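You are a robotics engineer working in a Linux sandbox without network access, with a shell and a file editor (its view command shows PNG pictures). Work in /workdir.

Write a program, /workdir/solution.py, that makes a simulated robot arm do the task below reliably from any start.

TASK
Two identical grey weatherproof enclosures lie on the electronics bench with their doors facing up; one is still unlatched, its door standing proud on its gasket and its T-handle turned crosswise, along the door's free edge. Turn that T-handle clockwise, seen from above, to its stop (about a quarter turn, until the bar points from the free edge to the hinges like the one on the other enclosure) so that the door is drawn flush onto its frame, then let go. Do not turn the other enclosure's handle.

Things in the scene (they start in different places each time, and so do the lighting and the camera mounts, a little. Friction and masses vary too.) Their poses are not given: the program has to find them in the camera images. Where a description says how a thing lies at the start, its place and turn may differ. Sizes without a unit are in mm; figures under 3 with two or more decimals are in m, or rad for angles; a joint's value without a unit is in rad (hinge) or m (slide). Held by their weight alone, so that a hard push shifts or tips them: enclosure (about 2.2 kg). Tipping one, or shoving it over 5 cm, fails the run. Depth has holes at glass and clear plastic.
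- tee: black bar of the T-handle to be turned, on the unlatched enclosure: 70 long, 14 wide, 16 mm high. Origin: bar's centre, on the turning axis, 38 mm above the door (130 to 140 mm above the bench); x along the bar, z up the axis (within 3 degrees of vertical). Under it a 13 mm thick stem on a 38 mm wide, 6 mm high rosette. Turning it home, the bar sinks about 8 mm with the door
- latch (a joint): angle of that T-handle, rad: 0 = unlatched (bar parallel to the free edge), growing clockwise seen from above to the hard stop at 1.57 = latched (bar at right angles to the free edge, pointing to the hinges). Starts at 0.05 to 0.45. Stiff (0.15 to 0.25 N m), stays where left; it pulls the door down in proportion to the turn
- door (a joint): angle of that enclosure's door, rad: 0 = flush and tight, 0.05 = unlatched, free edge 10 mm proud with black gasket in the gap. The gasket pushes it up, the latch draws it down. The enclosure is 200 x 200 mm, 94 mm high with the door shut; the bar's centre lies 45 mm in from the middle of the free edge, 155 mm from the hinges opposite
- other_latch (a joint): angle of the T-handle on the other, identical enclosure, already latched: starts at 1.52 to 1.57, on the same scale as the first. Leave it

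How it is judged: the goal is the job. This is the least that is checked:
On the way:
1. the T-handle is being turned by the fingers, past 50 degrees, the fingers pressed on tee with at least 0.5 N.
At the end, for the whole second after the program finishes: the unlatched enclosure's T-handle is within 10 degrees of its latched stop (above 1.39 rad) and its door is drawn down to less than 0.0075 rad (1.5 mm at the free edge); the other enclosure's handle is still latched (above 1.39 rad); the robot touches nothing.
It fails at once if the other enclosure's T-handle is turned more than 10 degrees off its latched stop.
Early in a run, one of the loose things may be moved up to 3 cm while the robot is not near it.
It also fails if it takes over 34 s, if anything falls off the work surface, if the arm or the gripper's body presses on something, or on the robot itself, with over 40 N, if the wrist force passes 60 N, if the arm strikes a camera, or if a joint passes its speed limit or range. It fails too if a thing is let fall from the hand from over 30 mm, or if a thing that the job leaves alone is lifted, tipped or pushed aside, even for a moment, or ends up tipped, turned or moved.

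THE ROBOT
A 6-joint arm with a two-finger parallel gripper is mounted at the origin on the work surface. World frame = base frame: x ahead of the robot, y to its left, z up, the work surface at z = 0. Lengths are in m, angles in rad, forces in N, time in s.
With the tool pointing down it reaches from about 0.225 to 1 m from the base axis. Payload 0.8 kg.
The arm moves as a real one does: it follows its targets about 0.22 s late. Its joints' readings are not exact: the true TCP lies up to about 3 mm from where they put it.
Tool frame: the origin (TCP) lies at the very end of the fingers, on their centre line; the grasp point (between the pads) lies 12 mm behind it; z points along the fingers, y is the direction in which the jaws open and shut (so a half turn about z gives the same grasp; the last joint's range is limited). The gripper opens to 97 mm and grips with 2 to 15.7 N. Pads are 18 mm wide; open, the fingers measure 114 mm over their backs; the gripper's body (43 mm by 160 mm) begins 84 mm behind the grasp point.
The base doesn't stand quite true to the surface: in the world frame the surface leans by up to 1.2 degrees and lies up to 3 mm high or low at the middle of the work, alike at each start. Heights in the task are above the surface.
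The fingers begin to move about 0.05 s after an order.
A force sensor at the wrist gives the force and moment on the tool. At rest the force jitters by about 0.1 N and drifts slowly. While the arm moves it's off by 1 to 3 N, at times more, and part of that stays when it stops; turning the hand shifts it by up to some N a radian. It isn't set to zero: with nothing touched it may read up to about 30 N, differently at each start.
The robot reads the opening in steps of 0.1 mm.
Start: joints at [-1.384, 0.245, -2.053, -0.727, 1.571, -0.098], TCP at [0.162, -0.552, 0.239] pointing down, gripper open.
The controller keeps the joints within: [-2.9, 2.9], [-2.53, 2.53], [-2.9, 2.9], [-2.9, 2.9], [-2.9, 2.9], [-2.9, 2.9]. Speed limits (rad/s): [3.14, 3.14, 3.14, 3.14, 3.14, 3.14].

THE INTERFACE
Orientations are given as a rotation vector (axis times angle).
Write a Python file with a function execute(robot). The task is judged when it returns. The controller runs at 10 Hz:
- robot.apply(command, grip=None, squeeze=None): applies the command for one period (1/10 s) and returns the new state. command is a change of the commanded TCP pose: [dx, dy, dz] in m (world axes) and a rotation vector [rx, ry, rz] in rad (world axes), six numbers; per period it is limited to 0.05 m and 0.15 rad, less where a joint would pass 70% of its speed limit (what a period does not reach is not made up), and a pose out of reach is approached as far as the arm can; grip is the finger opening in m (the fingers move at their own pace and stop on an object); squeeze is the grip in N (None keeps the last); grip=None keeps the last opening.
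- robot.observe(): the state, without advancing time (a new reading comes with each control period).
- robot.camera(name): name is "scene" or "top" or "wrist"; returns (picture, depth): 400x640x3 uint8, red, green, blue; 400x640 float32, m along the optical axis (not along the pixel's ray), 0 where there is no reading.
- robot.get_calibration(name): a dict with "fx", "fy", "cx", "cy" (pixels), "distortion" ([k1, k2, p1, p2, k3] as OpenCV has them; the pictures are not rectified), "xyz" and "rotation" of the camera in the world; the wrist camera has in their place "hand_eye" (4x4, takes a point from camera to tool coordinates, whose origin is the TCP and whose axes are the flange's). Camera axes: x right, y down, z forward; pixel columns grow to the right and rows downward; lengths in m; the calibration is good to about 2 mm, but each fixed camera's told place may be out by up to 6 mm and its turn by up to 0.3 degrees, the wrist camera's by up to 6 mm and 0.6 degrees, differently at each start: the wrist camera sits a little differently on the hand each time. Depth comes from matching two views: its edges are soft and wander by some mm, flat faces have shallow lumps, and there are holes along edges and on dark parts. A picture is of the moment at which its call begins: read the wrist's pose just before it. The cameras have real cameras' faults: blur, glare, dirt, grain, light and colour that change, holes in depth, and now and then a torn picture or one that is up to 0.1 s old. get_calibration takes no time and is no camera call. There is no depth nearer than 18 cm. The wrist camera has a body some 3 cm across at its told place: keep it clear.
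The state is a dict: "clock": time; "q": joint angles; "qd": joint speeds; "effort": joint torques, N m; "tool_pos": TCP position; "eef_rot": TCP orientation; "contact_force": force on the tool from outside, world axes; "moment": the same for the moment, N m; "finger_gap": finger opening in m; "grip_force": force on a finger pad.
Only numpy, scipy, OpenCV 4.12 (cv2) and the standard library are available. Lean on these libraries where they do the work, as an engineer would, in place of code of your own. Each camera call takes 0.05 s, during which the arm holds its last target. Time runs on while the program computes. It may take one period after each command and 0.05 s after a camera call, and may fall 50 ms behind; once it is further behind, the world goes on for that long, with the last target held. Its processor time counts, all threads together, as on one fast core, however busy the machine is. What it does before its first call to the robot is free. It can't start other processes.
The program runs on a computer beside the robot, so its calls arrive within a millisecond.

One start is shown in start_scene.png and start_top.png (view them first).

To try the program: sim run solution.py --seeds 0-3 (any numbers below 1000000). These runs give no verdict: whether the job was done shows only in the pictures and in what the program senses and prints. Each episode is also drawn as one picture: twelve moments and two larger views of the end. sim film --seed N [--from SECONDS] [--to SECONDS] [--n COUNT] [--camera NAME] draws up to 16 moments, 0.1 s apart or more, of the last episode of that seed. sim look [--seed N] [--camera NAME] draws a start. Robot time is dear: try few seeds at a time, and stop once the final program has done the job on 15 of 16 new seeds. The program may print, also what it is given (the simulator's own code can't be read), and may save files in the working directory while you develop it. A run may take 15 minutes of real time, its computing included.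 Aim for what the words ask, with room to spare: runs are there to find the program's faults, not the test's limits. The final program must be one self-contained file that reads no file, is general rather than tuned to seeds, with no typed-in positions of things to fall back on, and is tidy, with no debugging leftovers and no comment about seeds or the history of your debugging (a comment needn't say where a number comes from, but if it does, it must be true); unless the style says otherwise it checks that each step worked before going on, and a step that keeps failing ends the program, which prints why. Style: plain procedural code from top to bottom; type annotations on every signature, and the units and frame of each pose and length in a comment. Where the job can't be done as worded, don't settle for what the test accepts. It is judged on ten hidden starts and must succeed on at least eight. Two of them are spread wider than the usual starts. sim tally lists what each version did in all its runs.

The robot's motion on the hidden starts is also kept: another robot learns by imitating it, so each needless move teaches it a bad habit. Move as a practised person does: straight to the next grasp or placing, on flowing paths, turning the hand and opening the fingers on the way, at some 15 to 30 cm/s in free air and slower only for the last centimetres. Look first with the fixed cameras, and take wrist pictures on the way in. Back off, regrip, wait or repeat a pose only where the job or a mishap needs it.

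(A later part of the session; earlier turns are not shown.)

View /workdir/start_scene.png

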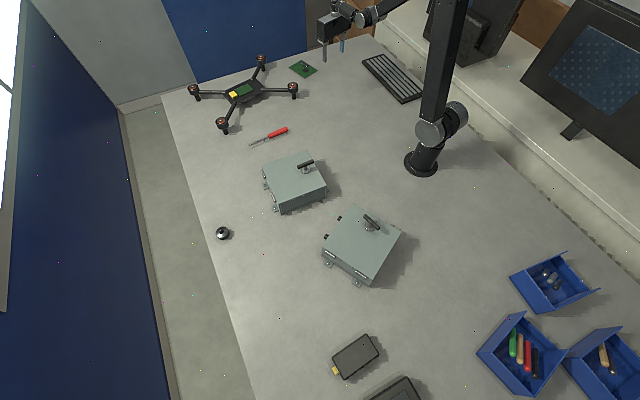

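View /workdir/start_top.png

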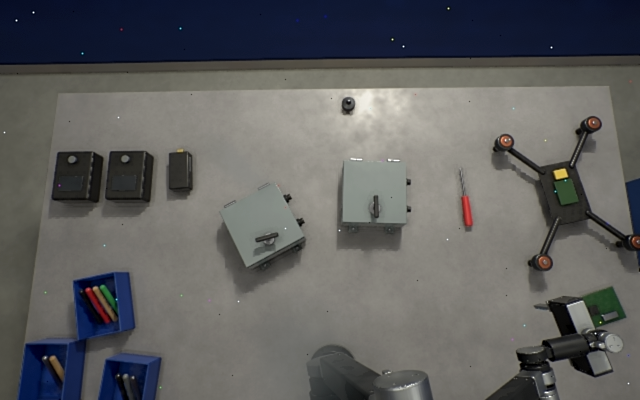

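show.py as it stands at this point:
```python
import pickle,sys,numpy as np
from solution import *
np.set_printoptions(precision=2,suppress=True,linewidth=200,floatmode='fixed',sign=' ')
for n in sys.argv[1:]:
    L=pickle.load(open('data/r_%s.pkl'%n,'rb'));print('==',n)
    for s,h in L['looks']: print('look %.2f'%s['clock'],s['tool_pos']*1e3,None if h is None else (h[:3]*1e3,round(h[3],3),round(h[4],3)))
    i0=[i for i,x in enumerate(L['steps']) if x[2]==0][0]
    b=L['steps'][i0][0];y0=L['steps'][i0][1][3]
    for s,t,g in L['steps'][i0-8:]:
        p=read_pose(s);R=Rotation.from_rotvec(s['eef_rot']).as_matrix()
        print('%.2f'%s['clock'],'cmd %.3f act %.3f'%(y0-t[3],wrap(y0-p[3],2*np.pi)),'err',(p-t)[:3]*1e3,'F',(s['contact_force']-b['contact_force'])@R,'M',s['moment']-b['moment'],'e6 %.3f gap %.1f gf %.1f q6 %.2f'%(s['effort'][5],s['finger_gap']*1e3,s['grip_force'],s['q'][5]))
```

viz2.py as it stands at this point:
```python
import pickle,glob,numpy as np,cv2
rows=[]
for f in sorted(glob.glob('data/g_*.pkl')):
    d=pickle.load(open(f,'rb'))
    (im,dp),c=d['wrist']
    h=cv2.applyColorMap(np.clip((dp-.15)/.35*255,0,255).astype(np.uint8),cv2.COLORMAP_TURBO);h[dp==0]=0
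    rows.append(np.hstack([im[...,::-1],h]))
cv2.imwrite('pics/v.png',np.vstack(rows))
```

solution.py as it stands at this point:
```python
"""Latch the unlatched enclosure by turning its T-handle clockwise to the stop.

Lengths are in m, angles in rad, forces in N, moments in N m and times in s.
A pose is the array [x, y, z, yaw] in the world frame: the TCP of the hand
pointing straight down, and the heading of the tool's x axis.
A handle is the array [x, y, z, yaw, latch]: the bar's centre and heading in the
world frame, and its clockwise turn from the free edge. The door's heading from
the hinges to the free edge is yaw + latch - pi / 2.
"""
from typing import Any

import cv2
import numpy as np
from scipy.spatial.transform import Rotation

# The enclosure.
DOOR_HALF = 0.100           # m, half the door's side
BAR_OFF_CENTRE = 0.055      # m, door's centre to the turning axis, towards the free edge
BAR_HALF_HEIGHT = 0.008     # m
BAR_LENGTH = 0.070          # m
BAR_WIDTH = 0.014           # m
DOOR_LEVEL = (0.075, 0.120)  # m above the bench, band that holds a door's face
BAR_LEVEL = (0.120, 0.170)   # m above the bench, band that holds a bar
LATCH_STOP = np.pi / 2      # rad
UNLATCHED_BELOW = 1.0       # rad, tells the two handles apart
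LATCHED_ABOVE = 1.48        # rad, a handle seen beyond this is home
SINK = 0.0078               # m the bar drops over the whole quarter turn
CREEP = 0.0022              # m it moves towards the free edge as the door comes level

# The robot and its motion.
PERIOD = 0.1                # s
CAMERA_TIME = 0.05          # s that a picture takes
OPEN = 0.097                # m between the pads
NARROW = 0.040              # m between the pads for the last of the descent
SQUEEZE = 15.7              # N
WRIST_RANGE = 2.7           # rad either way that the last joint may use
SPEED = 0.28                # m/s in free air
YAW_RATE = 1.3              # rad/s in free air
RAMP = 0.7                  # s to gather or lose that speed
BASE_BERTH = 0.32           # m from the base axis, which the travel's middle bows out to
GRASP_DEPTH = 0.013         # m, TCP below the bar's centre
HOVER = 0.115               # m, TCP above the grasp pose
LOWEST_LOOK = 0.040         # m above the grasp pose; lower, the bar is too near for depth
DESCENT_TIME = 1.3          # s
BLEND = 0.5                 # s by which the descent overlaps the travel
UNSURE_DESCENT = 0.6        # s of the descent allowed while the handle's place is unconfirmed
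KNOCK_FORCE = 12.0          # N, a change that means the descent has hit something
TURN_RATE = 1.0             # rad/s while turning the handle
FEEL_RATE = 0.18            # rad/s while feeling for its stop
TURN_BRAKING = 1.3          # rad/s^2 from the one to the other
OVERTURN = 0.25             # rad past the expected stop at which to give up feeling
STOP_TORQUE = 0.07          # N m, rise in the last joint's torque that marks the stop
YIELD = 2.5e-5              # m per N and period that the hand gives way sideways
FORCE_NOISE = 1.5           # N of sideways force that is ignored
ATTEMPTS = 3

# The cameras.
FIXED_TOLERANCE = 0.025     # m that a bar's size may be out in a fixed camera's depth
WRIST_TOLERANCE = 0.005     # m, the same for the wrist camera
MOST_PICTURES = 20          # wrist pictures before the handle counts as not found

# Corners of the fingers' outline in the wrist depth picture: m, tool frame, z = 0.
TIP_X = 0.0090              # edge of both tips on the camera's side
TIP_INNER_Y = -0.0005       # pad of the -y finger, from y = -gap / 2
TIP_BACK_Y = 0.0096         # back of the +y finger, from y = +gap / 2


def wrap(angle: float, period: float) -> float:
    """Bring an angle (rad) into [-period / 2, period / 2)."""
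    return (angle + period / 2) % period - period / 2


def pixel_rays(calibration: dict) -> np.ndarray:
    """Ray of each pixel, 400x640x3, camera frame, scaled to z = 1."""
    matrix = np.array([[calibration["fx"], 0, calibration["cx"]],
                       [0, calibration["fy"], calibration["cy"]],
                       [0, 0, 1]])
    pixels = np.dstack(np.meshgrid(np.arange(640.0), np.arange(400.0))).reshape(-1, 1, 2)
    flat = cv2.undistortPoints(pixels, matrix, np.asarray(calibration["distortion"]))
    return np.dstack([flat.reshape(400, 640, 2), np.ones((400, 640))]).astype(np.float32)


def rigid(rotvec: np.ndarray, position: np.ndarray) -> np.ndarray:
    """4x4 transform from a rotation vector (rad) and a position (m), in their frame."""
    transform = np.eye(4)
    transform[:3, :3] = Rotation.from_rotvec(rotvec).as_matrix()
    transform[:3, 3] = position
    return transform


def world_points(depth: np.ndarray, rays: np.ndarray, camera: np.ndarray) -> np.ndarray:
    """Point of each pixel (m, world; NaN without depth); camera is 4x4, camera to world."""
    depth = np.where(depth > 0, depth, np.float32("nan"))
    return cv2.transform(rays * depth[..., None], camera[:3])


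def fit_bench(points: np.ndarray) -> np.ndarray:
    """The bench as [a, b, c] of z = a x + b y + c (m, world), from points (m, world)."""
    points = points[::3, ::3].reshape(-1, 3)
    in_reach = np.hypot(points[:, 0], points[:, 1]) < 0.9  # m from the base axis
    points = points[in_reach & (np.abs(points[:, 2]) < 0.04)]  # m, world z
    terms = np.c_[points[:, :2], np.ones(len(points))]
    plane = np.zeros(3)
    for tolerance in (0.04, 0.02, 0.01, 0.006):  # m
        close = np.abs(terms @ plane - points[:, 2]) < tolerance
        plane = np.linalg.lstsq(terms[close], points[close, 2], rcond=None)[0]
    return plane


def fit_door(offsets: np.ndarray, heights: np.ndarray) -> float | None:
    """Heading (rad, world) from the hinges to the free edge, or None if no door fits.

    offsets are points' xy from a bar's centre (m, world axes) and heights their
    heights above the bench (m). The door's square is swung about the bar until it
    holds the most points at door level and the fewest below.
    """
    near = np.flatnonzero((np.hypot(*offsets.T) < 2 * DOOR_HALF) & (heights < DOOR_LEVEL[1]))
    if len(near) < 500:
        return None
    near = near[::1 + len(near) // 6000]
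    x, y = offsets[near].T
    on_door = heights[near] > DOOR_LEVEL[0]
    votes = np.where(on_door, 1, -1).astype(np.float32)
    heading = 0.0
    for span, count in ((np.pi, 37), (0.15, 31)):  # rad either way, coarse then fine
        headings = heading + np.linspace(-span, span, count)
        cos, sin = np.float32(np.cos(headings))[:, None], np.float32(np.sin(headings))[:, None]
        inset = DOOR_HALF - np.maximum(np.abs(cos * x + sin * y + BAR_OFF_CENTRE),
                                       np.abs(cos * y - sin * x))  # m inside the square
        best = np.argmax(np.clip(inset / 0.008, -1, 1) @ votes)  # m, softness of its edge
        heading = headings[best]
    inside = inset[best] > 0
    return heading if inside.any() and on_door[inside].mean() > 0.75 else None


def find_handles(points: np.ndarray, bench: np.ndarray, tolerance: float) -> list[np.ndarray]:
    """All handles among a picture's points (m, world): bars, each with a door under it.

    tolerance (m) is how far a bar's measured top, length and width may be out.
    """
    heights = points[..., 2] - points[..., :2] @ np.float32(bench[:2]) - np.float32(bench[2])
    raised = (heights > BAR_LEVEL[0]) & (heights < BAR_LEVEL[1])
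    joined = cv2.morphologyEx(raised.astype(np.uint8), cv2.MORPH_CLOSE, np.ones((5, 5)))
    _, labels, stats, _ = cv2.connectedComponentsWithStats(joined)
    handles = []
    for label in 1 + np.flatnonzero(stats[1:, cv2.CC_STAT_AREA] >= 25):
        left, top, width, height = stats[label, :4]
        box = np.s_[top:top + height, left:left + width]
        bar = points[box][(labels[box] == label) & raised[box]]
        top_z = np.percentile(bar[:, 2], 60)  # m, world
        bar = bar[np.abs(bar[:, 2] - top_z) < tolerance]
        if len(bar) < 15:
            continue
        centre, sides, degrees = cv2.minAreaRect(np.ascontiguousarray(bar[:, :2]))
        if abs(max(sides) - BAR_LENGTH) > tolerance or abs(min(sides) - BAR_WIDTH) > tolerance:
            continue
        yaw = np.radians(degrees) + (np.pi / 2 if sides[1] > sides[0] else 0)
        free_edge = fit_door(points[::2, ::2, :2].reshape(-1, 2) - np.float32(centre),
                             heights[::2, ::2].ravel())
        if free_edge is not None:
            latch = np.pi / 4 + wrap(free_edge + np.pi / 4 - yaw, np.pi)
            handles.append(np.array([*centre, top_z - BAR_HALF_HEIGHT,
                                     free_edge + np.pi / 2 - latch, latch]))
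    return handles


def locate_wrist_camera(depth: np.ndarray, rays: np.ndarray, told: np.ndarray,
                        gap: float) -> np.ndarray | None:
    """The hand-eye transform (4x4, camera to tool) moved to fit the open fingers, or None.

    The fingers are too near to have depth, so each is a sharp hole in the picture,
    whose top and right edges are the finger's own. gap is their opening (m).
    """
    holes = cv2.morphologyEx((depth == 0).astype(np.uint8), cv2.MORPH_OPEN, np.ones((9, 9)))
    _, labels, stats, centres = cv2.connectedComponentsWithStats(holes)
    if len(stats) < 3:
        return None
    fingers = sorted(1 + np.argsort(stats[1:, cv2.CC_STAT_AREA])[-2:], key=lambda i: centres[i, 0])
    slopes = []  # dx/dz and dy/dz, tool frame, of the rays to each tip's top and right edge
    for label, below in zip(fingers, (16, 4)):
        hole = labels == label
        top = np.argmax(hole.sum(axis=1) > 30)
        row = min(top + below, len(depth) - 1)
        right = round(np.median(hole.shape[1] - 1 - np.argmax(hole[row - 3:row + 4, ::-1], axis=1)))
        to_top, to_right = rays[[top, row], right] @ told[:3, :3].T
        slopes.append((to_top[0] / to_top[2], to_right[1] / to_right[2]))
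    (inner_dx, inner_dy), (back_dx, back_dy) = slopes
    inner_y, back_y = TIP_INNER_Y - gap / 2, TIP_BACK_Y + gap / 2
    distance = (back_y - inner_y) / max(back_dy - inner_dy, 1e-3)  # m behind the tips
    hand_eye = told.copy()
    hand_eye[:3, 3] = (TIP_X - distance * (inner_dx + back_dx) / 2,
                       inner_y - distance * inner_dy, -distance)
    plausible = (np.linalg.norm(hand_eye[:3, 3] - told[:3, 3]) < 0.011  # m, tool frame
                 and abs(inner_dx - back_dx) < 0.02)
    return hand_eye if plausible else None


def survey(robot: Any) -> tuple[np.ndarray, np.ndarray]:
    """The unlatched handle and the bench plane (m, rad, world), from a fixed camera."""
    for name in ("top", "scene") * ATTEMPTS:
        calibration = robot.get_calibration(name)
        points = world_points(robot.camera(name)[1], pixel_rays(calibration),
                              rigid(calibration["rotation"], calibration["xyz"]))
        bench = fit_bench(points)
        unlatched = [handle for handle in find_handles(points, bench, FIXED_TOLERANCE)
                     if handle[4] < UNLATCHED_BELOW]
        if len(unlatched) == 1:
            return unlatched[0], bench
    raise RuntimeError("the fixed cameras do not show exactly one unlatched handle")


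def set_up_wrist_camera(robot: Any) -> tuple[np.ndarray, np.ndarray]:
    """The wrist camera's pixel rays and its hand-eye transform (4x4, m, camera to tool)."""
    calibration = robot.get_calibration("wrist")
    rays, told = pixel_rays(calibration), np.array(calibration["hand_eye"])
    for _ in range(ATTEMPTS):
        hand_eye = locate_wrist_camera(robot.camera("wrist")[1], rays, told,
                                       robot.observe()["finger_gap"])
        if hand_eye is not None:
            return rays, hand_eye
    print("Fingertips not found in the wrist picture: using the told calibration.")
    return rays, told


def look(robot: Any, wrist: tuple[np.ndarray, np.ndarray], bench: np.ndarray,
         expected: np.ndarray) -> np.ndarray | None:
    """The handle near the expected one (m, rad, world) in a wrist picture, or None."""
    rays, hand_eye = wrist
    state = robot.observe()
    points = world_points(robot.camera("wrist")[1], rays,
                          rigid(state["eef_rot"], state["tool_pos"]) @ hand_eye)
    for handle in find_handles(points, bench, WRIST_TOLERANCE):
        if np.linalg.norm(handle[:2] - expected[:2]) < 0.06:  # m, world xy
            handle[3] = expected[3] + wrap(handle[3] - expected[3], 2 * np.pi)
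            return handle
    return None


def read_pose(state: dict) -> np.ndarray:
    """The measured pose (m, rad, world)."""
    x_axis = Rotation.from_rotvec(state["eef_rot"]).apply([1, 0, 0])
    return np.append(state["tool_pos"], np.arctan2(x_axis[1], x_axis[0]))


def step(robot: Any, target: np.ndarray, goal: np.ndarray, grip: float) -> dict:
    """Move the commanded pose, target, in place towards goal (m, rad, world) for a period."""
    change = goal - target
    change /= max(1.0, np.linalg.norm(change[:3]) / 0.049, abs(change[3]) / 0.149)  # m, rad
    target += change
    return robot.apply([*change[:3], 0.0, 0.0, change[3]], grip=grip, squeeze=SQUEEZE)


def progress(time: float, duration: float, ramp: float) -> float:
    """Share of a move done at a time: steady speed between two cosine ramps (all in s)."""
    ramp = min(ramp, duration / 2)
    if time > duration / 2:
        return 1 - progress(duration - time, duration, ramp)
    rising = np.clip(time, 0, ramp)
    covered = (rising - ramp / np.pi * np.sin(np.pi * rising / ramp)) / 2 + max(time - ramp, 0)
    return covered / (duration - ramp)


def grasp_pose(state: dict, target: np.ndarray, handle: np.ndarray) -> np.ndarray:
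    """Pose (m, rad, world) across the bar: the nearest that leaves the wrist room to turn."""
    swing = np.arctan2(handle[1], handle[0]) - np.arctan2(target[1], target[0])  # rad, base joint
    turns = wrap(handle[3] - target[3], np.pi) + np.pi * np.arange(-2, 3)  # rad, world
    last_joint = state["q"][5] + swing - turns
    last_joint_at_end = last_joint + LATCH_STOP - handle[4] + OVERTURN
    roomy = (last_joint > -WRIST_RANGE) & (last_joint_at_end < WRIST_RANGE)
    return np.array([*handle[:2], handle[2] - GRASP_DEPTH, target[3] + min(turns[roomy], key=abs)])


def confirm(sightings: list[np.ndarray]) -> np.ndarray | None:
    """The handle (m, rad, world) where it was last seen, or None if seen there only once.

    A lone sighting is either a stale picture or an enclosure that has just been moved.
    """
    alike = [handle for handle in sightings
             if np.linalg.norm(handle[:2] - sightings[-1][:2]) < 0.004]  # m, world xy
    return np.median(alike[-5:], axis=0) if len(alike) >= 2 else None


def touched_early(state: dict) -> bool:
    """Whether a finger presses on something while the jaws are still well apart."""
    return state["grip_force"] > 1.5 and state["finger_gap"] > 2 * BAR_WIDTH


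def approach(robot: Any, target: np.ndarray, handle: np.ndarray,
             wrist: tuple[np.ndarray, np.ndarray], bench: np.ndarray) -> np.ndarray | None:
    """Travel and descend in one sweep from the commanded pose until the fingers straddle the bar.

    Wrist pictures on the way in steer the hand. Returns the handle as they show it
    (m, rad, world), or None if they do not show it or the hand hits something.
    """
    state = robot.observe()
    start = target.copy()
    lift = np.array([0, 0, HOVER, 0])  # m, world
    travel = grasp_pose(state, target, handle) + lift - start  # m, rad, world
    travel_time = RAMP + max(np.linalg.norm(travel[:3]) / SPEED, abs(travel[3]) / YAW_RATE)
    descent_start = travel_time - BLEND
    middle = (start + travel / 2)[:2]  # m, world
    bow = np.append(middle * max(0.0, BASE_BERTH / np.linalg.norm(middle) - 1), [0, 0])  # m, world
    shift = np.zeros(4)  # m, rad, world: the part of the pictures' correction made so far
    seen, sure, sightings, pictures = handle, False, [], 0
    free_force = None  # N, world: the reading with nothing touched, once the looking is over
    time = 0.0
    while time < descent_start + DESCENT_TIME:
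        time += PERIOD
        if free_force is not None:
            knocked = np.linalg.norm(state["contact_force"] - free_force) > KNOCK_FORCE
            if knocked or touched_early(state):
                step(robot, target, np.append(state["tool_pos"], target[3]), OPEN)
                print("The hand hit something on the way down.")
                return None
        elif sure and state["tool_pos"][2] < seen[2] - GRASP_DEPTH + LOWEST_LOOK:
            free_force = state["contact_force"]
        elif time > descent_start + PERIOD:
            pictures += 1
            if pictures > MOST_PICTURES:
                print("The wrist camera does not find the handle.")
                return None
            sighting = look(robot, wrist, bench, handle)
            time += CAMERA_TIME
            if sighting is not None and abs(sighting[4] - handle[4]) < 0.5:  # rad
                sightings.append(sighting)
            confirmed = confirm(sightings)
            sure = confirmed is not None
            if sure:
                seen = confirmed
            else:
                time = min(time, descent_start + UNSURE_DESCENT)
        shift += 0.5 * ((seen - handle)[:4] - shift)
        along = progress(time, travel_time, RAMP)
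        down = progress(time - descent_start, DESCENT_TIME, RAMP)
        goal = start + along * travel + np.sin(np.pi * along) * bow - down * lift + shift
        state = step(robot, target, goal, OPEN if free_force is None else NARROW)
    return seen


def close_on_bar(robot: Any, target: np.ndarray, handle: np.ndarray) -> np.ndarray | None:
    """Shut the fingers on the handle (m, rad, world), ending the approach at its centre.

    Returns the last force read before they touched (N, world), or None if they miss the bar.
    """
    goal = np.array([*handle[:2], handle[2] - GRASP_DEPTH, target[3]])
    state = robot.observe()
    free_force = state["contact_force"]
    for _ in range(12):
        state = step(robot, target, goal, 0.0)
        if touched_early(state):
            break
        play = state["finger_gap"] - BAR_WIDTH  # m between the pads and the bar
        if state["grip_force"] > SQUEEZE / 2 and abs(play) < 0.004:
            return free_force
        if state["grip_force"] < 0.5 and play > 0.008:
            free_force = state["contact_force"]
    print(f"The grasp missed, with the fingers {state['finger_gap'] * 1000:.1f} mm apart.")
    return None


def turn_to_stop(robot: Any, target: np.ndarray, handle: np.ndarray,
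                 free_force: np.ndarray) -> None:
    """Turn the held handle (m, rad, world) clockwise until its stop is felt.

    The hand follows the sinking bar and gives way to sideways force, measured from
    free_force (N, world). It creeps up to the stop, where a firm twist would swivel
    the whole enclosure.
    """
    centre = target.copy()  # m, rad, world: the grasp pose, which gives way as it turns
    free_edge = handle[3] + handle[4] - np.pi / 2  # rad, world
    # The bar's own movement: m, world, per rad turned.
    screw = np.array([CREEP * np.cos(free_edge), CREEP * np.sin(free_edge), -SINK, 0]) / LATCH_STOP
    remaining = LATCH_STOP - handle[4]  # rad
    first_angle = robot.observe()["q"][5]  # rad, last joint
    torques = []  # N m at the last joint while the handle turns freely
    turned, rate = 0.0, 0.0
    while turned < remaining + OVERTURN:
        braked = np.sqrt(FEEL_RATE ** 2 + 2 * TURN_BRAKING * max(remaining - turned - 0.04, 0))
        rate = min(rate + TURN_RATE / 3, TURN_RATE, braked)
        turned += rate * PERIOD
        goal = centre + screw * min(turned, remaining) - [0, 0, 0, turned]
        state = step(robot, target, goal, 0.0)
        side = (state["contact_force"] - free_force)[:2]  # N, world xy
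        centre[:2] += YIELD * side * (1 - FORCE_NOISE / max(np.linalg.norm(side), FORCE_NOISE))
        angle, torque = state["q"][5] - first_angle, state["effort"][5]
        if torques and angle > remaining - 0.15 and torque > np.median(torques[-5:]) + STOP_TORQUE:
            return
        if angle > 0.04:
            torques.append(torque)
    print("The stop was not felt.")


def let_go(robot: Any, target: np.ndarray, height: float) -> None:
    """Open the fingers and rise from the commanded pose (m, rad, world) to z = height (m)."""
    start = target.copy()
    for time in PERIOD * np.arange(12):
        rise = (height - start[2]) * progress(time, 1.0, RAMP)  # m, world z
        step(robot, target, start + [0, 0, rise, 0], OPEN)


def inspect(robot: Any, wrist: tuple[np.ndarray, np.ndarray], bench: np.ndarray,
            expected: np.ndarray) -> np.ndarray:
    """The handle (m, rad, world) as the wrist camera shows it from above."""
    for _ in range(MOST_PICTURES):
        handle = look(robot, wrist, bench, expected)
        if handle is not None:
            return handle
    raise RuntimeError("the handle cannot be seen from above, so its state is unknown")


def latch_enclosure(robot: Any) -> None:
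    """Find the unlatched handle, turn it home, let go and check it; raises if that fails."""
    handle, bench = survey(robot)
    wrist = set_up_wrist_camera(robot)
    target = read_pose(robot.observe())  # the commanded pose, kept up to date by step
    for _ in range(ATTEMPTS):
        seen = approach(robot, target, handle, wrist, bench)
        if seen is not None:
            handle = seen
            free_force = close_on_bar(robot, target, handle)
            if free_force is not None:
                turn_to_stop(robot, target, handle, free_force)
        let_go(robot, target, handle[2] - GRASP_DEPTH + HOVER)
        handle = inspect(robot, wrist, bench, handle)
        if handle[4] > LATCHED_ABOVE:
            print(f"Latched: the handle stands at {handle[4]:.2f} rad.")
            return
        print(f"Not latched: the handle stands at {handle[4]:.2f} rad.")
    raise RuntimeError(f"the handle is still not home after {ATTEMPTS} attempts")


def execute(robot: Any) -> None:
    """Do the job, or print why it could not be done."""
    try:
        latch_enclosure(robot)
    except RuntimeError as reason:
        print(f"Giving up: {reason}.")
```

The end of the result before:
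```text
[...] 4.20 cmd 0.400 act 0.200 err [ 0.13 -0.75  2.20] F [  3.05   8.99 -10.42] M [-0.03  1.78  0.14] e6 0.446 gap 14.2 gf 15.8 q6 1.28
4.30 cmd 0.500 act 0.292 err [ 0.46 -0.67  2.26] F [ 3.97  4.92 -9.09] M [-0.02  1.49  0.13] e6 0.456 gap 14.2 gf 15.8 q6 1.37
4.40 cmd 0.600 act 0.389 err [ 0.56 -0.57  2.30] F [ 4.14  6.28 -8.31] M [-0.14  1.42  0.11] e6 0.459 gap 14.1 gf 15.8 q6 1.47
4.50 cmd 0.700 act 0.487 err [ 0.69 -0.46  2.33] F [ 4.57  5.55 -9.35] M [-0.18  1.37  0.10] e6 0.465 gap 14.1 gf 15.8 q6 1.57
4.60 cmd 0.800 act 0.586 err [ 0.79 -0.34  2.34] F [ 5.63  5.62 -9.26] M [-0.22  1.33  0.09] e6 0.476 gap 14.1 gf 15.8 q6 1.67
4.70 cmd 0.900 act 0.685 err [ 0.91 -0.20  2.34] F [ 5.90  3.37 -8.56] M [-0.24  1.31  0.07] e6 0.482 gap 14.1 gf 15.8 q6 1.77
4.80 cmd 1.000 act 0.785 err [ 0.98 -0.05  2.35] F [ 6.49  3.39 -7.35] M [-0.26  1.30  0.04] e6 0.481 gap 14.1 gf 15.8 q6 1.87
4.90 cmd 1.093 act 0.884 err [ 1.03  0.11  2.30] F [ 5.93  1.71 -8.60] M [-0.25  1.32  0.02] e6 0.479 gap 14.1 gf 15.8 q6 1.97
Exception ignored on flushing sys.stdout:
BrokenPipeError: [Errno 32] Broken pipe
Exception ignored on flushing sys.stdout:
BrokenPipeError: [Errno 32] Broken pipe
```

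```bash
cd /workdir; : > out.txt
cat solution.py tail.py > ff.py; cat >> ff.py <<E
_l2=look
def look(robot,*a):
    r=_l2(robot,*a)
    if r is not None and robot.observe()['clock']<4.6: r[:2]+=0.028*np.array([np.cos(r[3]),np.sin(r[3])])
    return r
_cb=close_on_bar
def step(robot,target,goal,grip,_s=step):
    s=_s(robot,target,goal,grip)
    if grip==0 and s['finger_gap']>0.04: robot.camera('wrist')
    return s
E
sim run ff.py --seeds 103 >> out.txt; grep -v drawn out.txt; python3 summ.py out.txt;  for l in $(awk '/ log /{print $2}' out.txt); do python3 show.py $l | cut -c1-150 | sed -n 1,60p; done
```

```text
seed 103: ran (9.3 s, 0.05 s of it while the program computed)
  peaks (forces smoothed over 0.04 s; joint_speed as a share of its limit): {'wrist_N': 11.23, 'joint_speed': 0.33}
  printed:
    Latched: the handle stands at 1.58 rad.
    log 3538328393
1 run
103 3538328393 looks 7/7 post 1 dev [0.4 0.6 0.4 0.  0.6 0.2 0.3] l0 0.24 l1 1.58 over 0.163 swivel 0.015 moved 34.3 door 0.0004 Fxy 7.3 e6 0.56 0.60 0.62 0.58 0.66 q6 -1.98 -0.49 T 8.0
== 3538328393
look 2.15 [ 354.42 -356.00  225.87] (array([ 384.93, -323.06,  134.66]), np.float64(4.26), np.float64(0.218))
look 2.30 [ 371.71 -338.18  225.90] (array([ 385.25, -322.53,  134.74]), np.float64(4.259), np.float64(0.229))
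look 2.45 [ 384.97 -324.56  226.60] (array([ 385.02, -322.86,  134.71]), np.float64(4.26), np.float64(0.238))
look 2.60 [ 386.73 -323.59  224.40] (array([ 384.73, -322.74,  134.78]), np.float64(4.269), np.float64(0.239))
look 2.75 [ 385.65 -331.70  218.21] (array([ 385.29, -322.69,  134.78]), np.float64(4.259), np.float64(0.259))
look 2.90 [ 382.37 -338.89  201.59] (array([ 384.54, -322.62,  134.84]), np.float64(4.286), np.float64(0.222))
look 3.05 [ 379.82 -343.27  178.95] (array([ 384.67, -323.01,  134.70]), np.float64(4.261), np.float64(0.237))
look 7.95 [ 368.93 -344.81  228.52] (array([ 400.46, -353.18,  127.59]), np.float64(2.933), np.float64(1.584))
2.60 cmd 0.022 act 0.119 err [  6.96  13.82  18.23] F [ 1.83 -1.14  0.50] M [ 0.01  0.01  0.00] e6 -0.246 gap 96.5 gf 0.0 q6 -1.81
2.75 cmd 0.011 act 0.051 err [  9.39  11.02  34.41] F [ 0.90  0.05 -0.42] M [-0.01  0.00  0.00] e6 -0.243 gap 96.5 gf 0.0 q6 -1.89
2.90 cmd 0.006 act 0.020 err [  7.85   6.49  42.81] F [-1.10  0.63  0.56] M [ 0.00  0.02  0.00] e6 -0.232 gap 96.5 gf 0.0 q6 -1.94
3.05 cmd 0.004 act 0.007 err [  6.08   3.43  40.92] F [ 0.42 -1.11  1.65] M [ 0.01  0.01 -0.00] e6 -0.232 gap 96.5 gf 0.0 q6 -1.96
3.20 cmd 0.002 act 0.001 err [  5.03   1.78  31.03] F [-0.92  0.19  0.48] M [ 0.00 -0.00 -0.01] e6 -0.221 gap 96.5 gf 0.0 q6 -1.97
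3.30 cmd 0.001 act -0.002 err [  4.69   1.17  22.59] F [-0.56  0.86  0.01] M [ 0.01  0.01 -0.01] e6 -0.232 gap 93.4 gf 0.0 q6 -1.97
3.40 cmd 0.000 act -0.003 err [  3.89   0.81  14.01] F [-0.10  0.05  0.62] M [ 0.01 -0.00 -0.02] e6 -0.221 gap 80.5 gf 0.0 q6 -1.98
3.50 cmd 0.000 act -0.002 err [ 2.54  0.48  7.49] F [ 0.02  0.45  0.21] M [ 0.01  0.01 -0.01] e6 -0.228 gap 66.0 gf 0.0 q6 -1.98
3.60 cmd 0.000 act -0.002 err [ 1.57  0.07  4.08] F [ 0.00  0.00  0.00] M [ 0.00  0.00  0.00] e6 -0.232 gap 51.2 gf 0.0 q6 -1.98
3.75 cmd 0.000 act -0.000 err [ 0.70 -0.48  2.13] F [ 0.02  0.16  0.41] M [ 0.01 -0.00 -0.01] e6 -0.235 gap 29.0 gf 0.0 q6 -1.98
3.85 cmd 0.000 act -0.000 err [-0.18 -0.60  1.44] F [-0.74 -7.22 -5.51] M [ 0.60  1.26  0.07] e6 -0.172 gap 14.4 gf 11.9 q6 -1.98
3.95 cmd 0.033 act -0.001 err [ 0.06 -0.72  1.71] F [ 0.33  0.06 -1.77] M [ 0.19  0.24  0.08] e6 0.214 gap 14.4 gf 15.7 q6 -1.98
4.05 cmd 0.100 act 0.013 err [ 0.14 -0.80  1.92] F [ 0.89 -3.74 -6.86] M [ 0.54  0.77  0.24] e6 0.496 gap 14.4 gf 15.8 q6 -1.97
4.15 cmd 0.200 act 0.051 err [ 0.21 -0.89  2.34] F [-0.52 -4.84 -8.06] M [ 0.50  1.08  0.31] e6 0.585 gap 14.5 gf 15.9 q6 -1.93
4.25 cmd 0.300 act 0.116 err [ 0.55 -1.01  2.57] F [ 0.54 -4.27 -6.85] M [ 0.52  0.92  0.30] e6 0.580 gap 14.4 gf 15.9 q6 -1.87
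4.35 cmd 0.400 act 0.199 err [ 0.75 -1.08  2.71] F [-0.58 -4.23 -7.60] M [ 0.49  0.93  0.32] e6 0.604 gap 14.4 gf 16.0 q6 -1.78
4.45 cmd 0.500 act 0.292 err [ 0.85 -1.00  2.83] F [ 0.43 -3.56 -8.07] M [ 0.45  0.81  0.30] e6 0.578 gap 14.4 gf 15.9 q6 -1.69
4.55 cmd 0.600 act 0.388 err [ 0.88 -1.02  2.90] F [ 0.28 -5.18 -8.81] M [ 0.60  0.83  0.33] e6 0.611 gap 14.5 gf 16.0 q6 -1.59
4.65 cmd 0.700 act 0.487 err [ 0.87 -1.08  2.96] F [ 0.14 -5.69 -9.49] M [ 0.61  0.82  0.34] e6 0.614 gap 14.6 gf 16.1 q6 -1.50
4.75 cmd 0.800 act 0.586 err [ 0.96 -1.11  2.98] F [ 0.24 -4.35 -9.15] M [ 0.58  0.77  0.34] e6 0.623 gap 14.6 gf 16.1 q6 -1.40
4.85 cmd 0.900 act 0.686 err [ 1.03 -1.00  3.00] F [ 0.48 -5.07 -8.76] M [ 0.58  0.73  0.35] e6 0.625 gap 14.6 gf 16.1 q6 -1.30
4.95 cmd 1.000 act 0.786 err [ 1.14 -0.92  2.99] F [-1.75 -4.85 -8.11] M [ 0.60  0.73  0.35] e6 0.617 gap 14.7 gf 16.2 q6 -1.20
5.05 cmd 1.089 act 0.885 err [ 1.30 -0.71  2.90] F [-0.06 -4.45 -8.76] M [ 0.57  0.60  0.35] e6 0.621 gap 14.7 gf 16.2 q6 -1.10
5.15 cmd 1.164 act 0.980 err [ 1.39 -0.56  2.76] F [-0.30 -4.39 -8.29] M [ 0.58  0.55  0.36] e6 0.618 gap 14.7 gf 16.2 q6 -1.00
5.25 cmd 1.225 act 1.066 err [ 1.42 -0.45  2.58] F [ 1.12 -4.81 -6.85] M [ 0.50  0.45  0.32] e6 0.589 gap 14.7 gf 16.1 q6 -0.92
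5.35 cmd 1.271 act 1.140 err [ 1.44 -0.32  2.38] F [-0.03 -5.49 -8.04] M [ 0.57  0.43  0.34] e6 0.587 gap 14.9 gf 16.2 q6 -0.84
5.45 cmd 1.301 act 1.201 err [ 1.44 -0.29  2.17] F [ 1.15 -5.35 -6.67] M [ 0.54  0.39  0.34] e6 0.589 gap 14.9 gf 16.1 q6 -0.78
5.55 cmd 1.319 act 1.247 err [ 1.40 -0.26  1.99] F [ 1.40 -5.26 -6.66] M [ 0.53  0.35  0.34] e6 0.573 gap 14.9 gf 16.1 q6 -0.74
5.65 cmd 1.337 act 1.281 err [ 1.36 -0.25  1.87] F [ 0.59 -5.08 -6.20] M [ 0.52  0.31  0.35] e6 0.560 gap 14.9 gf 16.1 q6 -0.70
5.75 cmd 1.355 act 1.306 err [ 1.30 -0.25  1.71] F [ 0.53 -5.76 -6.29] M [ 0.52  0.28  0.33] e6 0.559 gap 14.9 gf 16.1 q6 -0.68
5.85 cmd 1.373 act 1.327 err [ 1.24 -0.25  1.60] F [ 0.58 -5.55 -5.59] M [ 0.49  0.25  0.34] e6 0.550 gap 14.9 gf 16.1 q6 -0.66
5.95 cmd 1.391 act 1.347 err [ 1.17 -0.26  1.49] F [ 1.17 -5.40 -5.19] M [ 0.46  0.21  0.33] e6 0.568 gap 14.9 gf 16.1 q6 -0.64
6.05 cmd 1.409 act 1.366 err [ 1.07 -0.25  1.39] F [ 1.36 -4.96 -4.83] M [ 0.43  0.18  0.34] e6 0.565 gap 14.9 gf 16.1 q6 -0.62
6.15 cmd 1.427 act 1.385 err [ 0.96 -0.24  1.27] F [ 1.26 -5.17 -4.65] M [ 0.43  0.16  0.33] e6 0.557 gap 14.9 gf 16.1 q6 -0.60
6.25 cmd 1.445 act 1.404 err [ 0.87 -0.26  1.15] F [ 1.27 -5.29 -4.87] M [ 0.43  0.18  0.33] e6 0.557 gap 14.9 gf 16.1 q6 -0.58
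6.35 cmd 1.463 act 1.423 err [ 0.76 -0.28  1.05] F [ 1.55 -5.50 -3.89] M [ 0.42  0.14  0.33] e6 0.559 gap 14.9 gf 16.1 q6 -0.56
6.45 cmd 1.481 act 1.442 err [ 0.62 -0.38  0.97] F [ 1.99 -5.32 -4.15] M [ 0.38  0.10  0.38] e6 0.602 gap 14.9 gf 16.2 q6 -0.54
6.55 cmd 1.499 act 1.460 err [ 0.41 -0.57  0.94] F [ 1.25 -5.28 -3.96] M [ 0.43  0.13  0.39] e6 0.623 gap 15.1 gf 16.4 q6 -0.52
6.65 cmd 1.517 act 1.479 err [ 0.21 -0.75  0.91] F [ 0.82 -4.93 -4.41] M [ 0.49  0.19  0.38] e6 0.578 gap 15.2 gf 16.4 q6 -0.50
6.75 cmd 1.535 act 1.497 err [ 0.04 -0.86  0.89] F [ 1.32 -3.72 -4.74] M [ 0.36  0.08  0.41] e6 0.656 gap 15.5 gf 16.7 q6 -0.49
6.85 cmd 1.535 act 1.518 err [-0.87 -1.32  0.67] F [ 0.59  0.67  0.02] M [-0.39  0.39  0.02] e6 0.230 gap 18.8 gf 0.0 q6 -0.46
6.95 cmd 1.535 act 1.528 err [-0.97 -1.28 -0.43] F [ 1.74 -0.56  0.84] M [-0.35  0.33  0.02] e6 0.240 gap 31.6 gf 0.0 q6 -0.45
7.05 cmd 1.535 act 1.533 err [-0.97 -1.27 -5.56] F [ 1.52 -0.74  0.53] M [-0.36  0.33  0.03] e6 0.230 gap 46.1 gf 0.0 q6 -0.45
7.15 cmd 1.535 act 1.535 err [ -1.82   0.07 -18.45] F [ 1.32 -0.43  0.32] M [-0.37  0.33  0.04] e6 0.237 gap 61.0 gf 0.0 q6 -0.45
7.25 cmd 1.535 act 1.536 err [ -3.50   2.32 -33.35] F [ 2.26 -0.58  1.51] M [-0.35  0.33  0.02] e6 0.234 gap 75.7 gf 0.0 q6 -0.45
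7.35 cmd 1.535 act 1.536 err [ -4.04   3.00 -44.76] F [ 3.17 -0.36  0.93] M [-0.37  0.34  0.03] e6 0.230 gap 90.5 gf 0.0 q6 -0.45
7.45 cmd 1.535 act 1.536 err [ -3.58   2.45 -50.55] F [ 1.19 -1.41  1.09] M [-0.36  0.33  0.04] e6 0.236 gap 95.8 gf 0.0 q6 -0.45
7.55 cmd 1.535 act 1.536 err [ -3.05   1.84 -48.74] F [ 0.32  0.05 -0.72] M [-0.38  0.32  0.02] e6 0.241 gap 96.5 gf 0.0 q6 -0.45
7.65 cmd 1.535 act 1.536 err [ -2.60   1.31 -39.78] F [ 1.87  0.45 -0.55] M [-0.36  0.34  0.01] e6 0.232 gap 96.5 gf 0.0 q6 -0.45
7.75 cmd 1.535 act 1.536 err [ -2.36   1.03 -27.11] F [ 2.37 -0.22 -0.46] M [-0.36  0.33  0.03] e6 0.225 gap 96.5 gf 0.0 q6 -0.45
7.85 cmd 1.535 act 1.536 err [ -2.35   1.02 -15.65] F [ 0.66 -0.97 -1.19] M [-0.35  0.33  0.02] e6 0.226 gap 96.5 gf 0.0 q6 -0.45
```

```bash
cd /workdir; python3 - <<'E'
s=open('solution.py').read()
def r(a,b):
    global s
    assert s.count(a)==1,a
    s=s.replace(a,b)
r('''def look(robot''','''def wrist_points(robot: Any, wrist: tuple[np.ndarray, np.ndarray]) -> tuple[np.ndarray, np.ndarray]:
    """Take a wrist picture: its points and the camera's place (m, world)."""
    rays, hand_eye = wrist
    state = robot.observe()
    camera = rigid(state["eef_rot"], state["tool_pos"]) @ hand_eye
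    return world_points(robot.camera("wrist")[1], rays, camera), camera[:3, 3]


def look(robot''')
r('''    rays, hand_eye = wrist
    state = robot.observe()
    points = world_points(robot.camera("wrist")[1], rays,
                          rigid(state["eef_rot"], state["tool_pos"]) @ hand_eye)
''','''    points, _ = wrist_points(robot, wrist)
''')
r('''def read_pose(''','''def bar_has_moved(robot: Any, wrist: tuple[np.ndarray, np.ndarray], handle: np.ndarray) -> bool:
    """Whether the wrist camera sees the door through the place of a handle's bar (m, rad, world).

    This works with the bar between the fingers, where it is too near to have depth itself.
    """
    points, eye = wrist_points(robot, wrist)
    sights = points[points[..., 2] < handle[2] - 3 * BAR_HALF_HEIGHT] - eye  # m, world axes
    # Where the lines of sight pass the bar's height: m, world axes, from its centre.
    x, y = (eye[:2] - handle[:2] + sights[:, :2] * (handle[2] - eye[2]) / sights[:, 2:]).T
    cos, sin = np.cos(handle[3]), np.sin(handle[3])
    through = ((np.abs(cos * x + sin * y) < BAR_LENGTH / 2 - WRIST_TOLERANCE)
               & (np.abs(cos * y - sin * x) < BAR_WIDTH / 4))
    return np.sum(through) > 60  # pixels


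def read_pose(''')
r('''def close_on_bar(robot: Any, target: np.ndarray, handle: np.ndarray) -> np.ndarray | None:
''','''def close_on_bar(robot: Any, target: np.ndarray, handle: np.ndarray,
                 wrist: tuple[np.ndarray, np.ndarray]) -> np.ndarray | None:
''')
r('''    for _ in range(12):
        state = step(robot, target, goal, 0.0)
''','''    for _ in range(12):
        if state["finger_gap"] > NARROW and bar_has_moved(robot, wrist, handle):
            print("The handle has been moved from between the fingers.")
            return None
        state = step(robot, target, goal, 0.0)
''')
r("close_on_bar(robot, target, handle)\n","close_on_bar(robot, target, handle, wrist)\n")
open('solution.py','w').write(s)
E
awk 'length>100{print FNR": "length}' solution.py
(sed 's/^    return np.sum(through) > 60.*/    print("through",np.sum(through),"gap",robot.observe()["finger_gap"]); return np.sum(through) > 60/' solution.py; cat tail.py) > dev.py
cp dev.py ff.py; cat >> ff.py <<E
_l2=look
def look(robot,*a):
    r=_l2(robot,*a)
    if r is not None and robot.observe()['clock']<4.0: r[:2]+=SIGN*0.02*np.array([np.cos(r[3]),np.sin(r[3])])
    return r
E
: > out.txt; (cat ff.py; echo SIGN=1) > f1.py; (cat ff.py; echo SIGN=-1) > f2.py
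sim run f1.py --seeds 103 >> out.txt; sim run f2.py --seeds 103 >> out.txt; for s in 110 114; do sim run dev.py --seeds $s >> out.txt; done; grep -v drawn out.txt; python3 summ.py out.txt
```

```text
seed 103: ran (11.7 s, 0.05 s of it while the program computed)
  peaks (forces smoothed over 0.04 s; joint_speed as a share of its limit): {'wrist_N': 8.62, 'joint_speed': 0.32}
  printed:
    through 276 gap 0.05859
    The handle has been moved from between the fingers.
    Not latched: the handle stands at 0.26 rad.
    through 0 gap 0.05859
    through 0 gap 0.036414
    Latched: the handle stands at 1.58 rad.
    log 3576626933
1 run
seed 103: ran (11.6 s, 0.05 s of it while the program computed)
  peaks (forces smoothed over 0.04 s; joint_speed as a share of its limit): {'wrist_N': 9.14, 'joint_speed': 0.32}
  printed:
    through 437 gap 0.05859
    The handle has been moved from between the fingers.
    Not latched: the handle stands at 0.22 rad.
    through 0 gap 0.05859
    through 0 gap 0.036414
    Latched: the handle stands at 1.58 rad.
    log 3587915897
1 run
seed 110: ran (11.61 s, 0.06 s of it while the program computed)
  peaks (forces smoothed over 0.04 s; joint_speed as a share of its limit): {'wrist_N': 10.56, 'joint_speed': 0.32}
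  printed:
    through 1758 gap 0.073332
    The handle has been moved from between the fingers.
    Not latched: the handle stands at 0.22 rad.
    through 0 gap 0.05859
    through 0 gap 0.036414
    Latched: the handle stands at 1.56 rad.
    log 3597488363
1 run
seed 114: ran (12.01 s, 0.06 s of it while the program computed)
  peaks (forces smoothed over 0.04 s; joint_speed as a share of its limit): {'wrist_N': 5.25, 'joint_speed': 0.32}
  printed:
    through 678 gap 0.073332
    The handle has been moved from between the fingers.
    Not latched: the handle stands at 0.10 rad.
    through 0 gap 0.073332
    through 0 gap 0.051156
    Latched: the handle stands at 1.58 rad.
    log 3607166444
1 run
103 3576626933 looks 15/15 post 1 dev [0.3 0.7 0.3 0.4 0.3 0.4 0.1 0.4 0.4 0.5 0.3 0.2 0.  0.  0. ] l0 0.25 l1 1.58 over 0.055 swivel -0.035 moved 0.6 door 0.0007 Fxy 4.4 e6 0.42 0.43 0.42 0.43 0.59 q6 -1.93 -0.55 T 10.3
103 3587915897 looks 15/15 post 1 dev [0.3 0.4 0.2 0.3 0.5 0.4 0.8 0.1 0.6 0.9 0.4 0.2 0.5 0.3 0.1] l0 0.25 l1 1.58 over 0.037 swivel -0.010 moved 0.9 door 0.0010 Fxy 5.5 e6 0.41 0.42 0.43 0.43 0.50 q6 -1.93 -0.57 T 10.2
110 3597488363 looks 15/15 post 1 dev [25.  25.2 24.7 24.9 24.7 24.8 24.9  0.3  0.4  0.6  0.7  0.3  0.5  0.3  0.4] l0 0.22 l1 1.56 over 0.028 swivel 0.000 moved 2.0 door 0.0008 Fxy 9.2 e6 0.43 0.43 0.42 0.49 0.61 q6 1.02 2.40 T 10.3
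114 3607166444 looks 15/15 post 1 dev [29.1 29.8 30.2 30.1 30.  29.8 29.8  0.4  0.3  0.2  0.9  0.6  0.1  0.1  1. ] l0 0.12 l1 1.58 over 0.064 swivel -0.027 moved 0.8 door 0.0010 Fxy 3.4 e6 0.43 0.43 0.42 0.44 0.62 q6 -1.80 -0.28 T 10.7
```

```bash
cd /workdir; (sim run solution.py --seeds 200-207; sim run solution.py --seeds 208-215) | grep -v -e drawn -e printed | sed 's/peaks.*: {/{/'; python3 - <<'E'
import cv2,glob,numpy as np
t=[]
for s in range(200,216):
    im=cv2.imread(glob.glob('pics/film_*_%d.png'%s)[0])[675:]
    im=cv2.resize(im,(660,248),interpolation=cv2.INTER_AREA);cv2.putText(im,str(s),(5,240),0,.7,(0,255,255),2);t.append(im)
t+=[t[0]*0]*2
cv2.imwrite('pics/v.png',np.vstack([np.hstack(t[i:i+3]) for i in range(0,18,3)]))
E
sim tally | tail -2
```

View /workdir/pics/v.png

```text
seed 200: ran (10.0 s)
  {'wrist_N': 6.04, 'joint_speed': 0.33}
    Latched: the handle stands at 1.60 rad.
seed 201: ran (9.85 s)
  {'wrist_N': 5.83, 'joint_speed': 0.32}
    Latched: the handle stands at 1.58 rad.
seed 202: ran (9.5 s)
  {'wrist_N': 6.96, 'joint_speed': 0.32}
    Latched: the handle stands at 1.59 rad.
seed 203: ran (9.7 s)
  {'wrist_N': 7.37, 'joint_speed': 0.32}
    Latched: the handle stands at 1.58 rad.
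seed 204: ran (10.0 s)
  {'wrist_N': 8.23, 'joint_speed': 0.32}
    Latched: the handle stands at 1.58 rad.
seed 205: ran (9.3 s)
  {'wrist_N': 7.91, 'joint_speed': 0.32}
    Latched: the handle stands at 1.57 rad.
seed 206: ran (9.7 s)
  {'wrist_N': 7.1, 'joint_speed': 0.32}
    Latched: the handle stands at 1.59 rad.
seed 207: ran (9.6 s)
  {'wrist_N': 6.81, 'joint_speed': 0.32}
    Latched: the handle stands at 1.59 rad.
8 run
seed 208: ran (10.0 s)
  {'wrist_N': 8.02, 'joint_speed': 0.32}
    Latched: the handle stands at 1.58 rad.
seed 209: ran (9.5 s)
  {'wrist_N': 8.18, 'joint_speed': 0.32}
    Latched: the handle stands at 1.58 rad.
seed 210: ran (8.7 s)
  {'wrist_N': 7.73, 'joint_speed': 0.32}
    Latched: the handle stands at 1.57 rad.
seed 211: ran (9.6 s)
  {'wrist_N': 10.37, 'joint_speed': 0.32}
    Latched: the handle stands at 1.59 rad.
seed 212: ran (11.75 s)
  {'wrist_N': 7.76, 'joint_speed': 0.32}
    The handle has been moved from between the fingers.
    Not latched: the handle stands at 0.36 rad.
    Latched: the handle stands at 1.59 rad.
seed 213: ran (8.75 s)
  {'wrist_N': 8.72, 'joint_speed': 0.32}
    Latched: the handle stands at 1.56 rad.
seed 214: ran (9.7 s)
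  {'wrist_N': 10.82, 'joint_speed': 0.32}
    Latched: the handle stands at 1.59 rad.
seed 215: ran (10.1 s)
  {'wrist_N': 6.01, 'joint_speed': 0.32}
    Latched: the handle stands at 1.59 rad.
8 run
version 21, dev.py: 2 runs, on seeds 110,114; peak wrist force 11 N, highest fall 0 mm, largest shift of a thing to be left alone 0 mm
version 22, solution.py as it stands: 16 runs, on seeds 200-215; peak wrist force 11 N, highest fall 0 mm, largest shift of a thing to be left alone 0 mm
```

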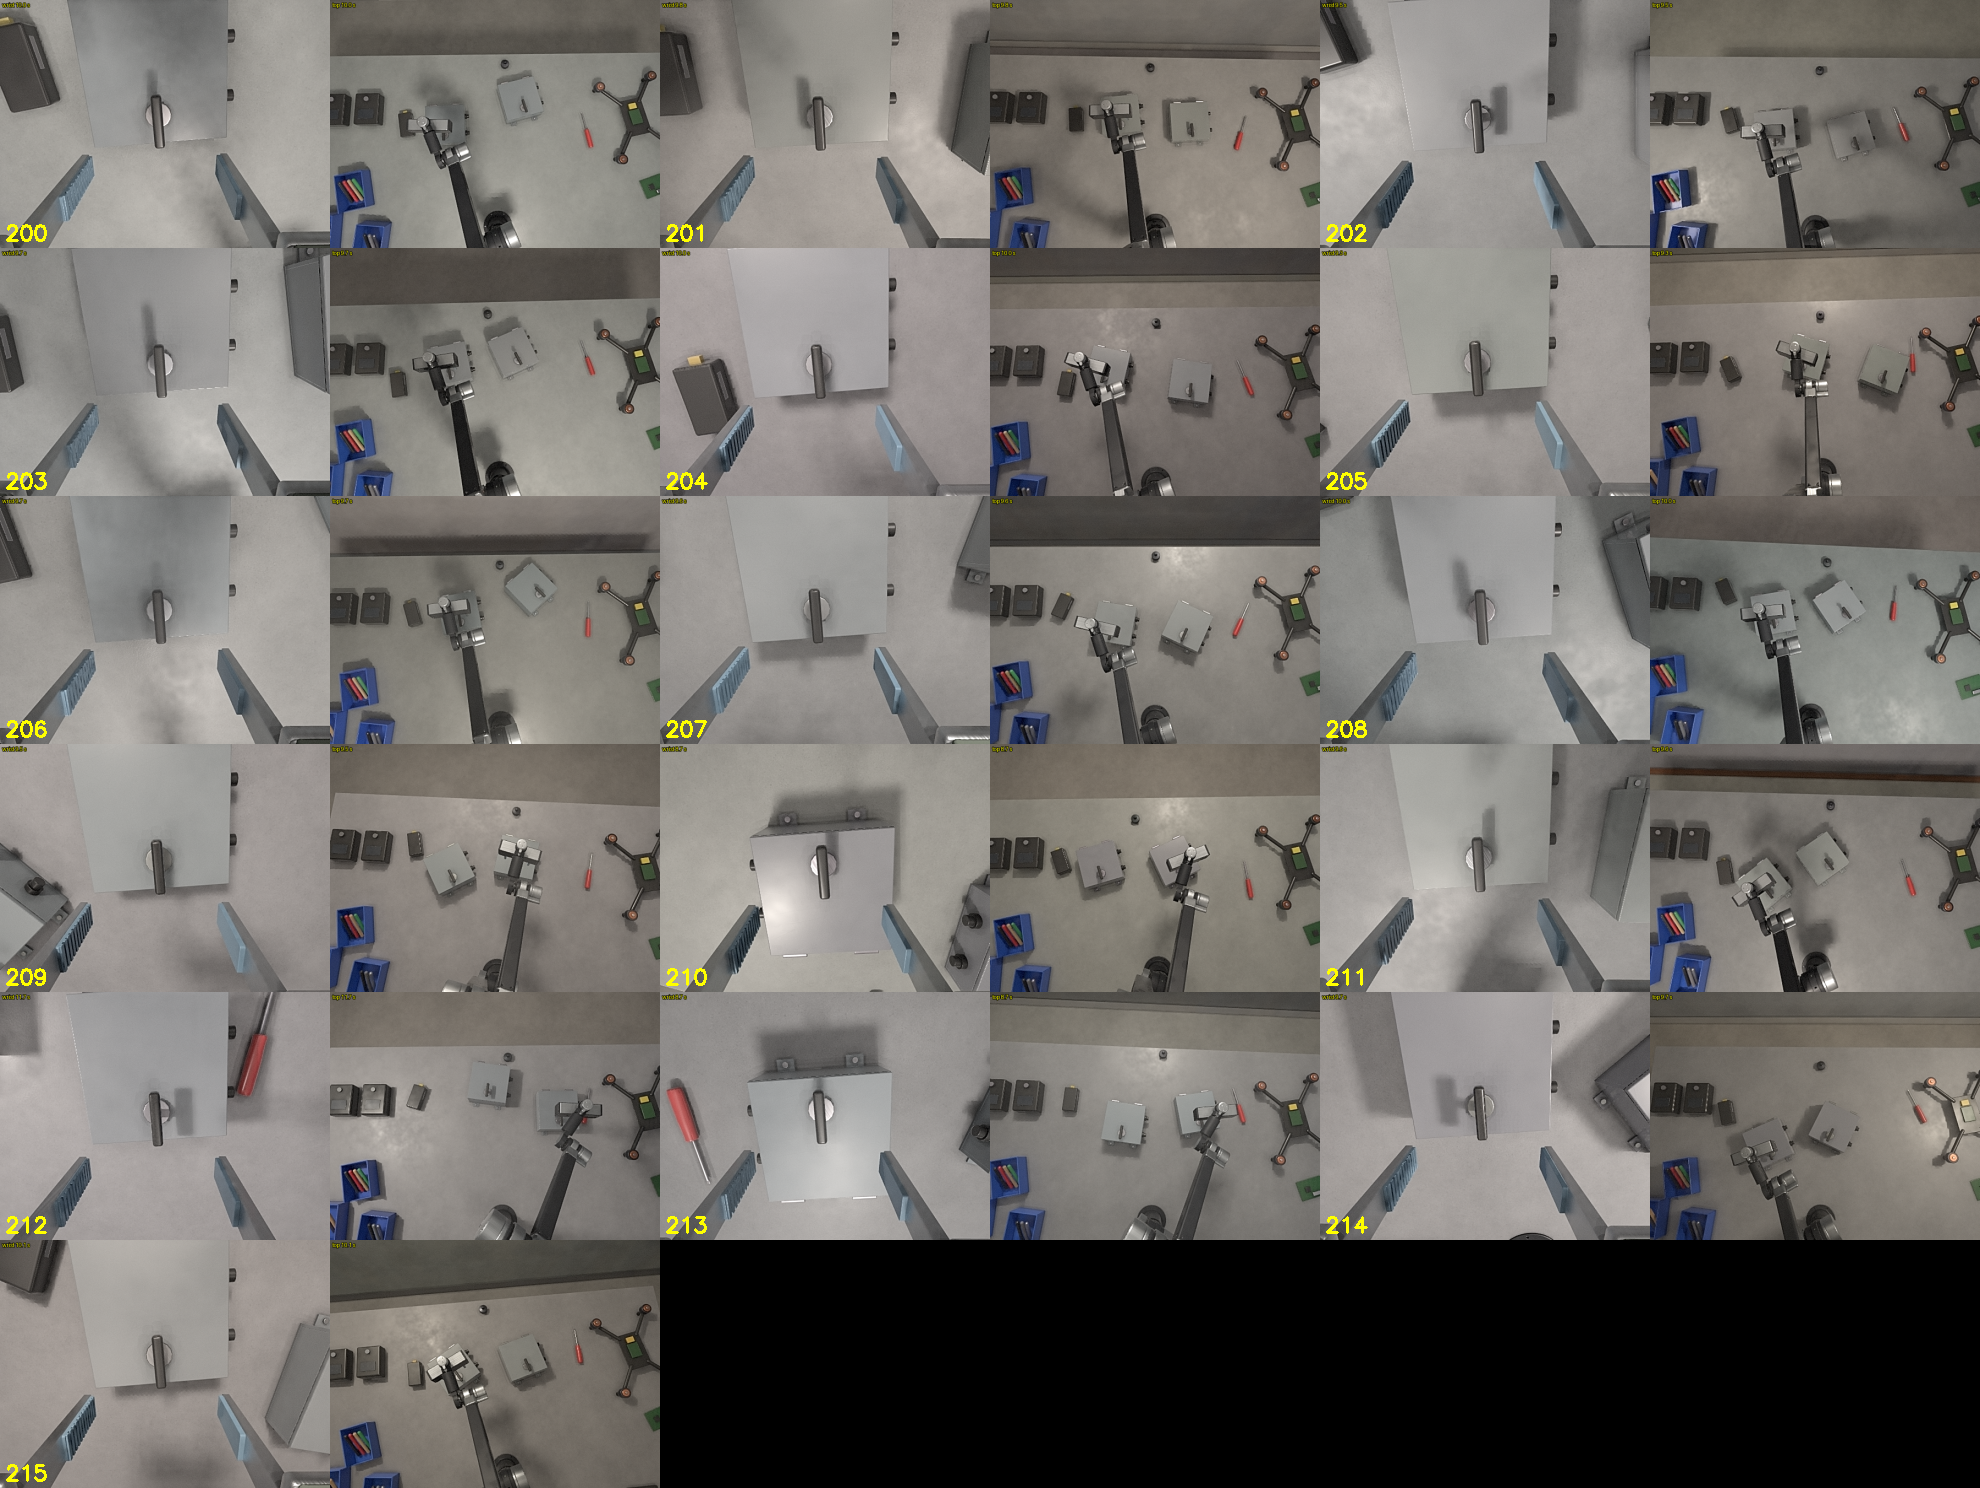

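```bash
cd /workdir; sim film --seed 212 --from 2.6 --to 3.7 --n 12 --camera wrist | tee o.txt; cp $(grep -o '/workdir/pics/[^ ]*png' o.txt | tail -1) pics/v.png; mkdir -p dev_tools; mv an*.py cal.py dev.py f?.py grab.py per.py show.py summ.py tail.py viz*.py out.txt o.txt data dev_tools/; rm -rf __pycache__; ls; grep -n -i -e seed -e debug -e 'open(' solution.py
```

View /workdir/pics/v.png

```text
picture: /workdir/pics/part_0_212.png
dev_tools
pics
solution.py
start_scene.png
start_top.png
```

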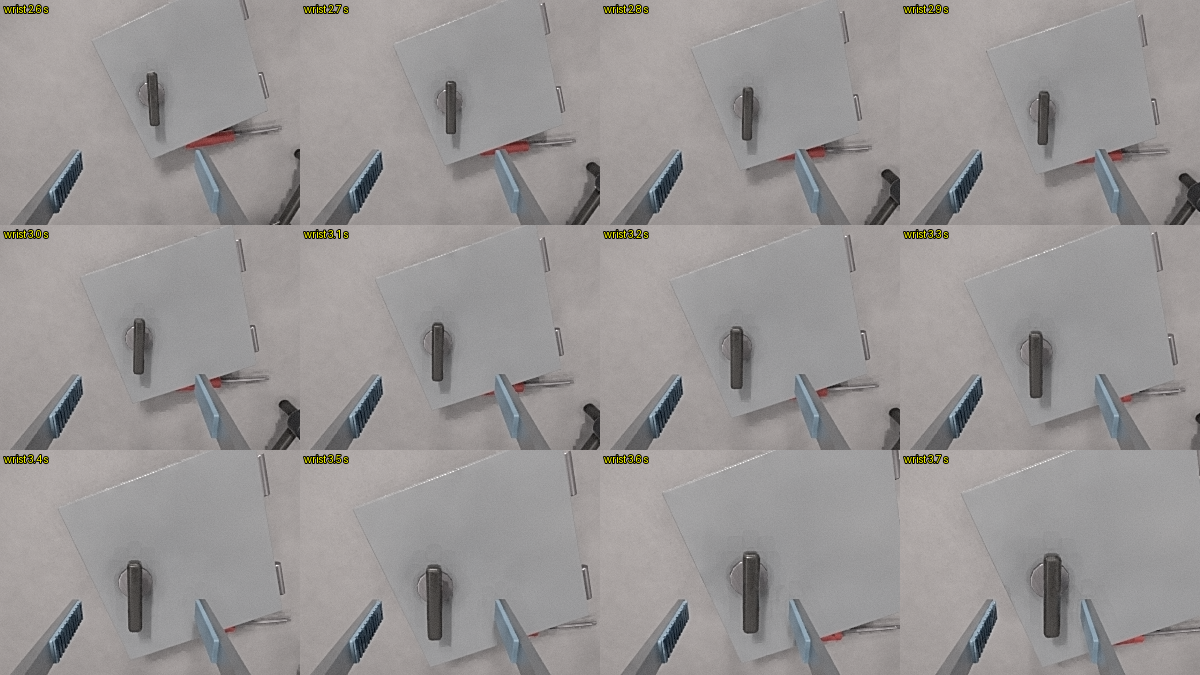

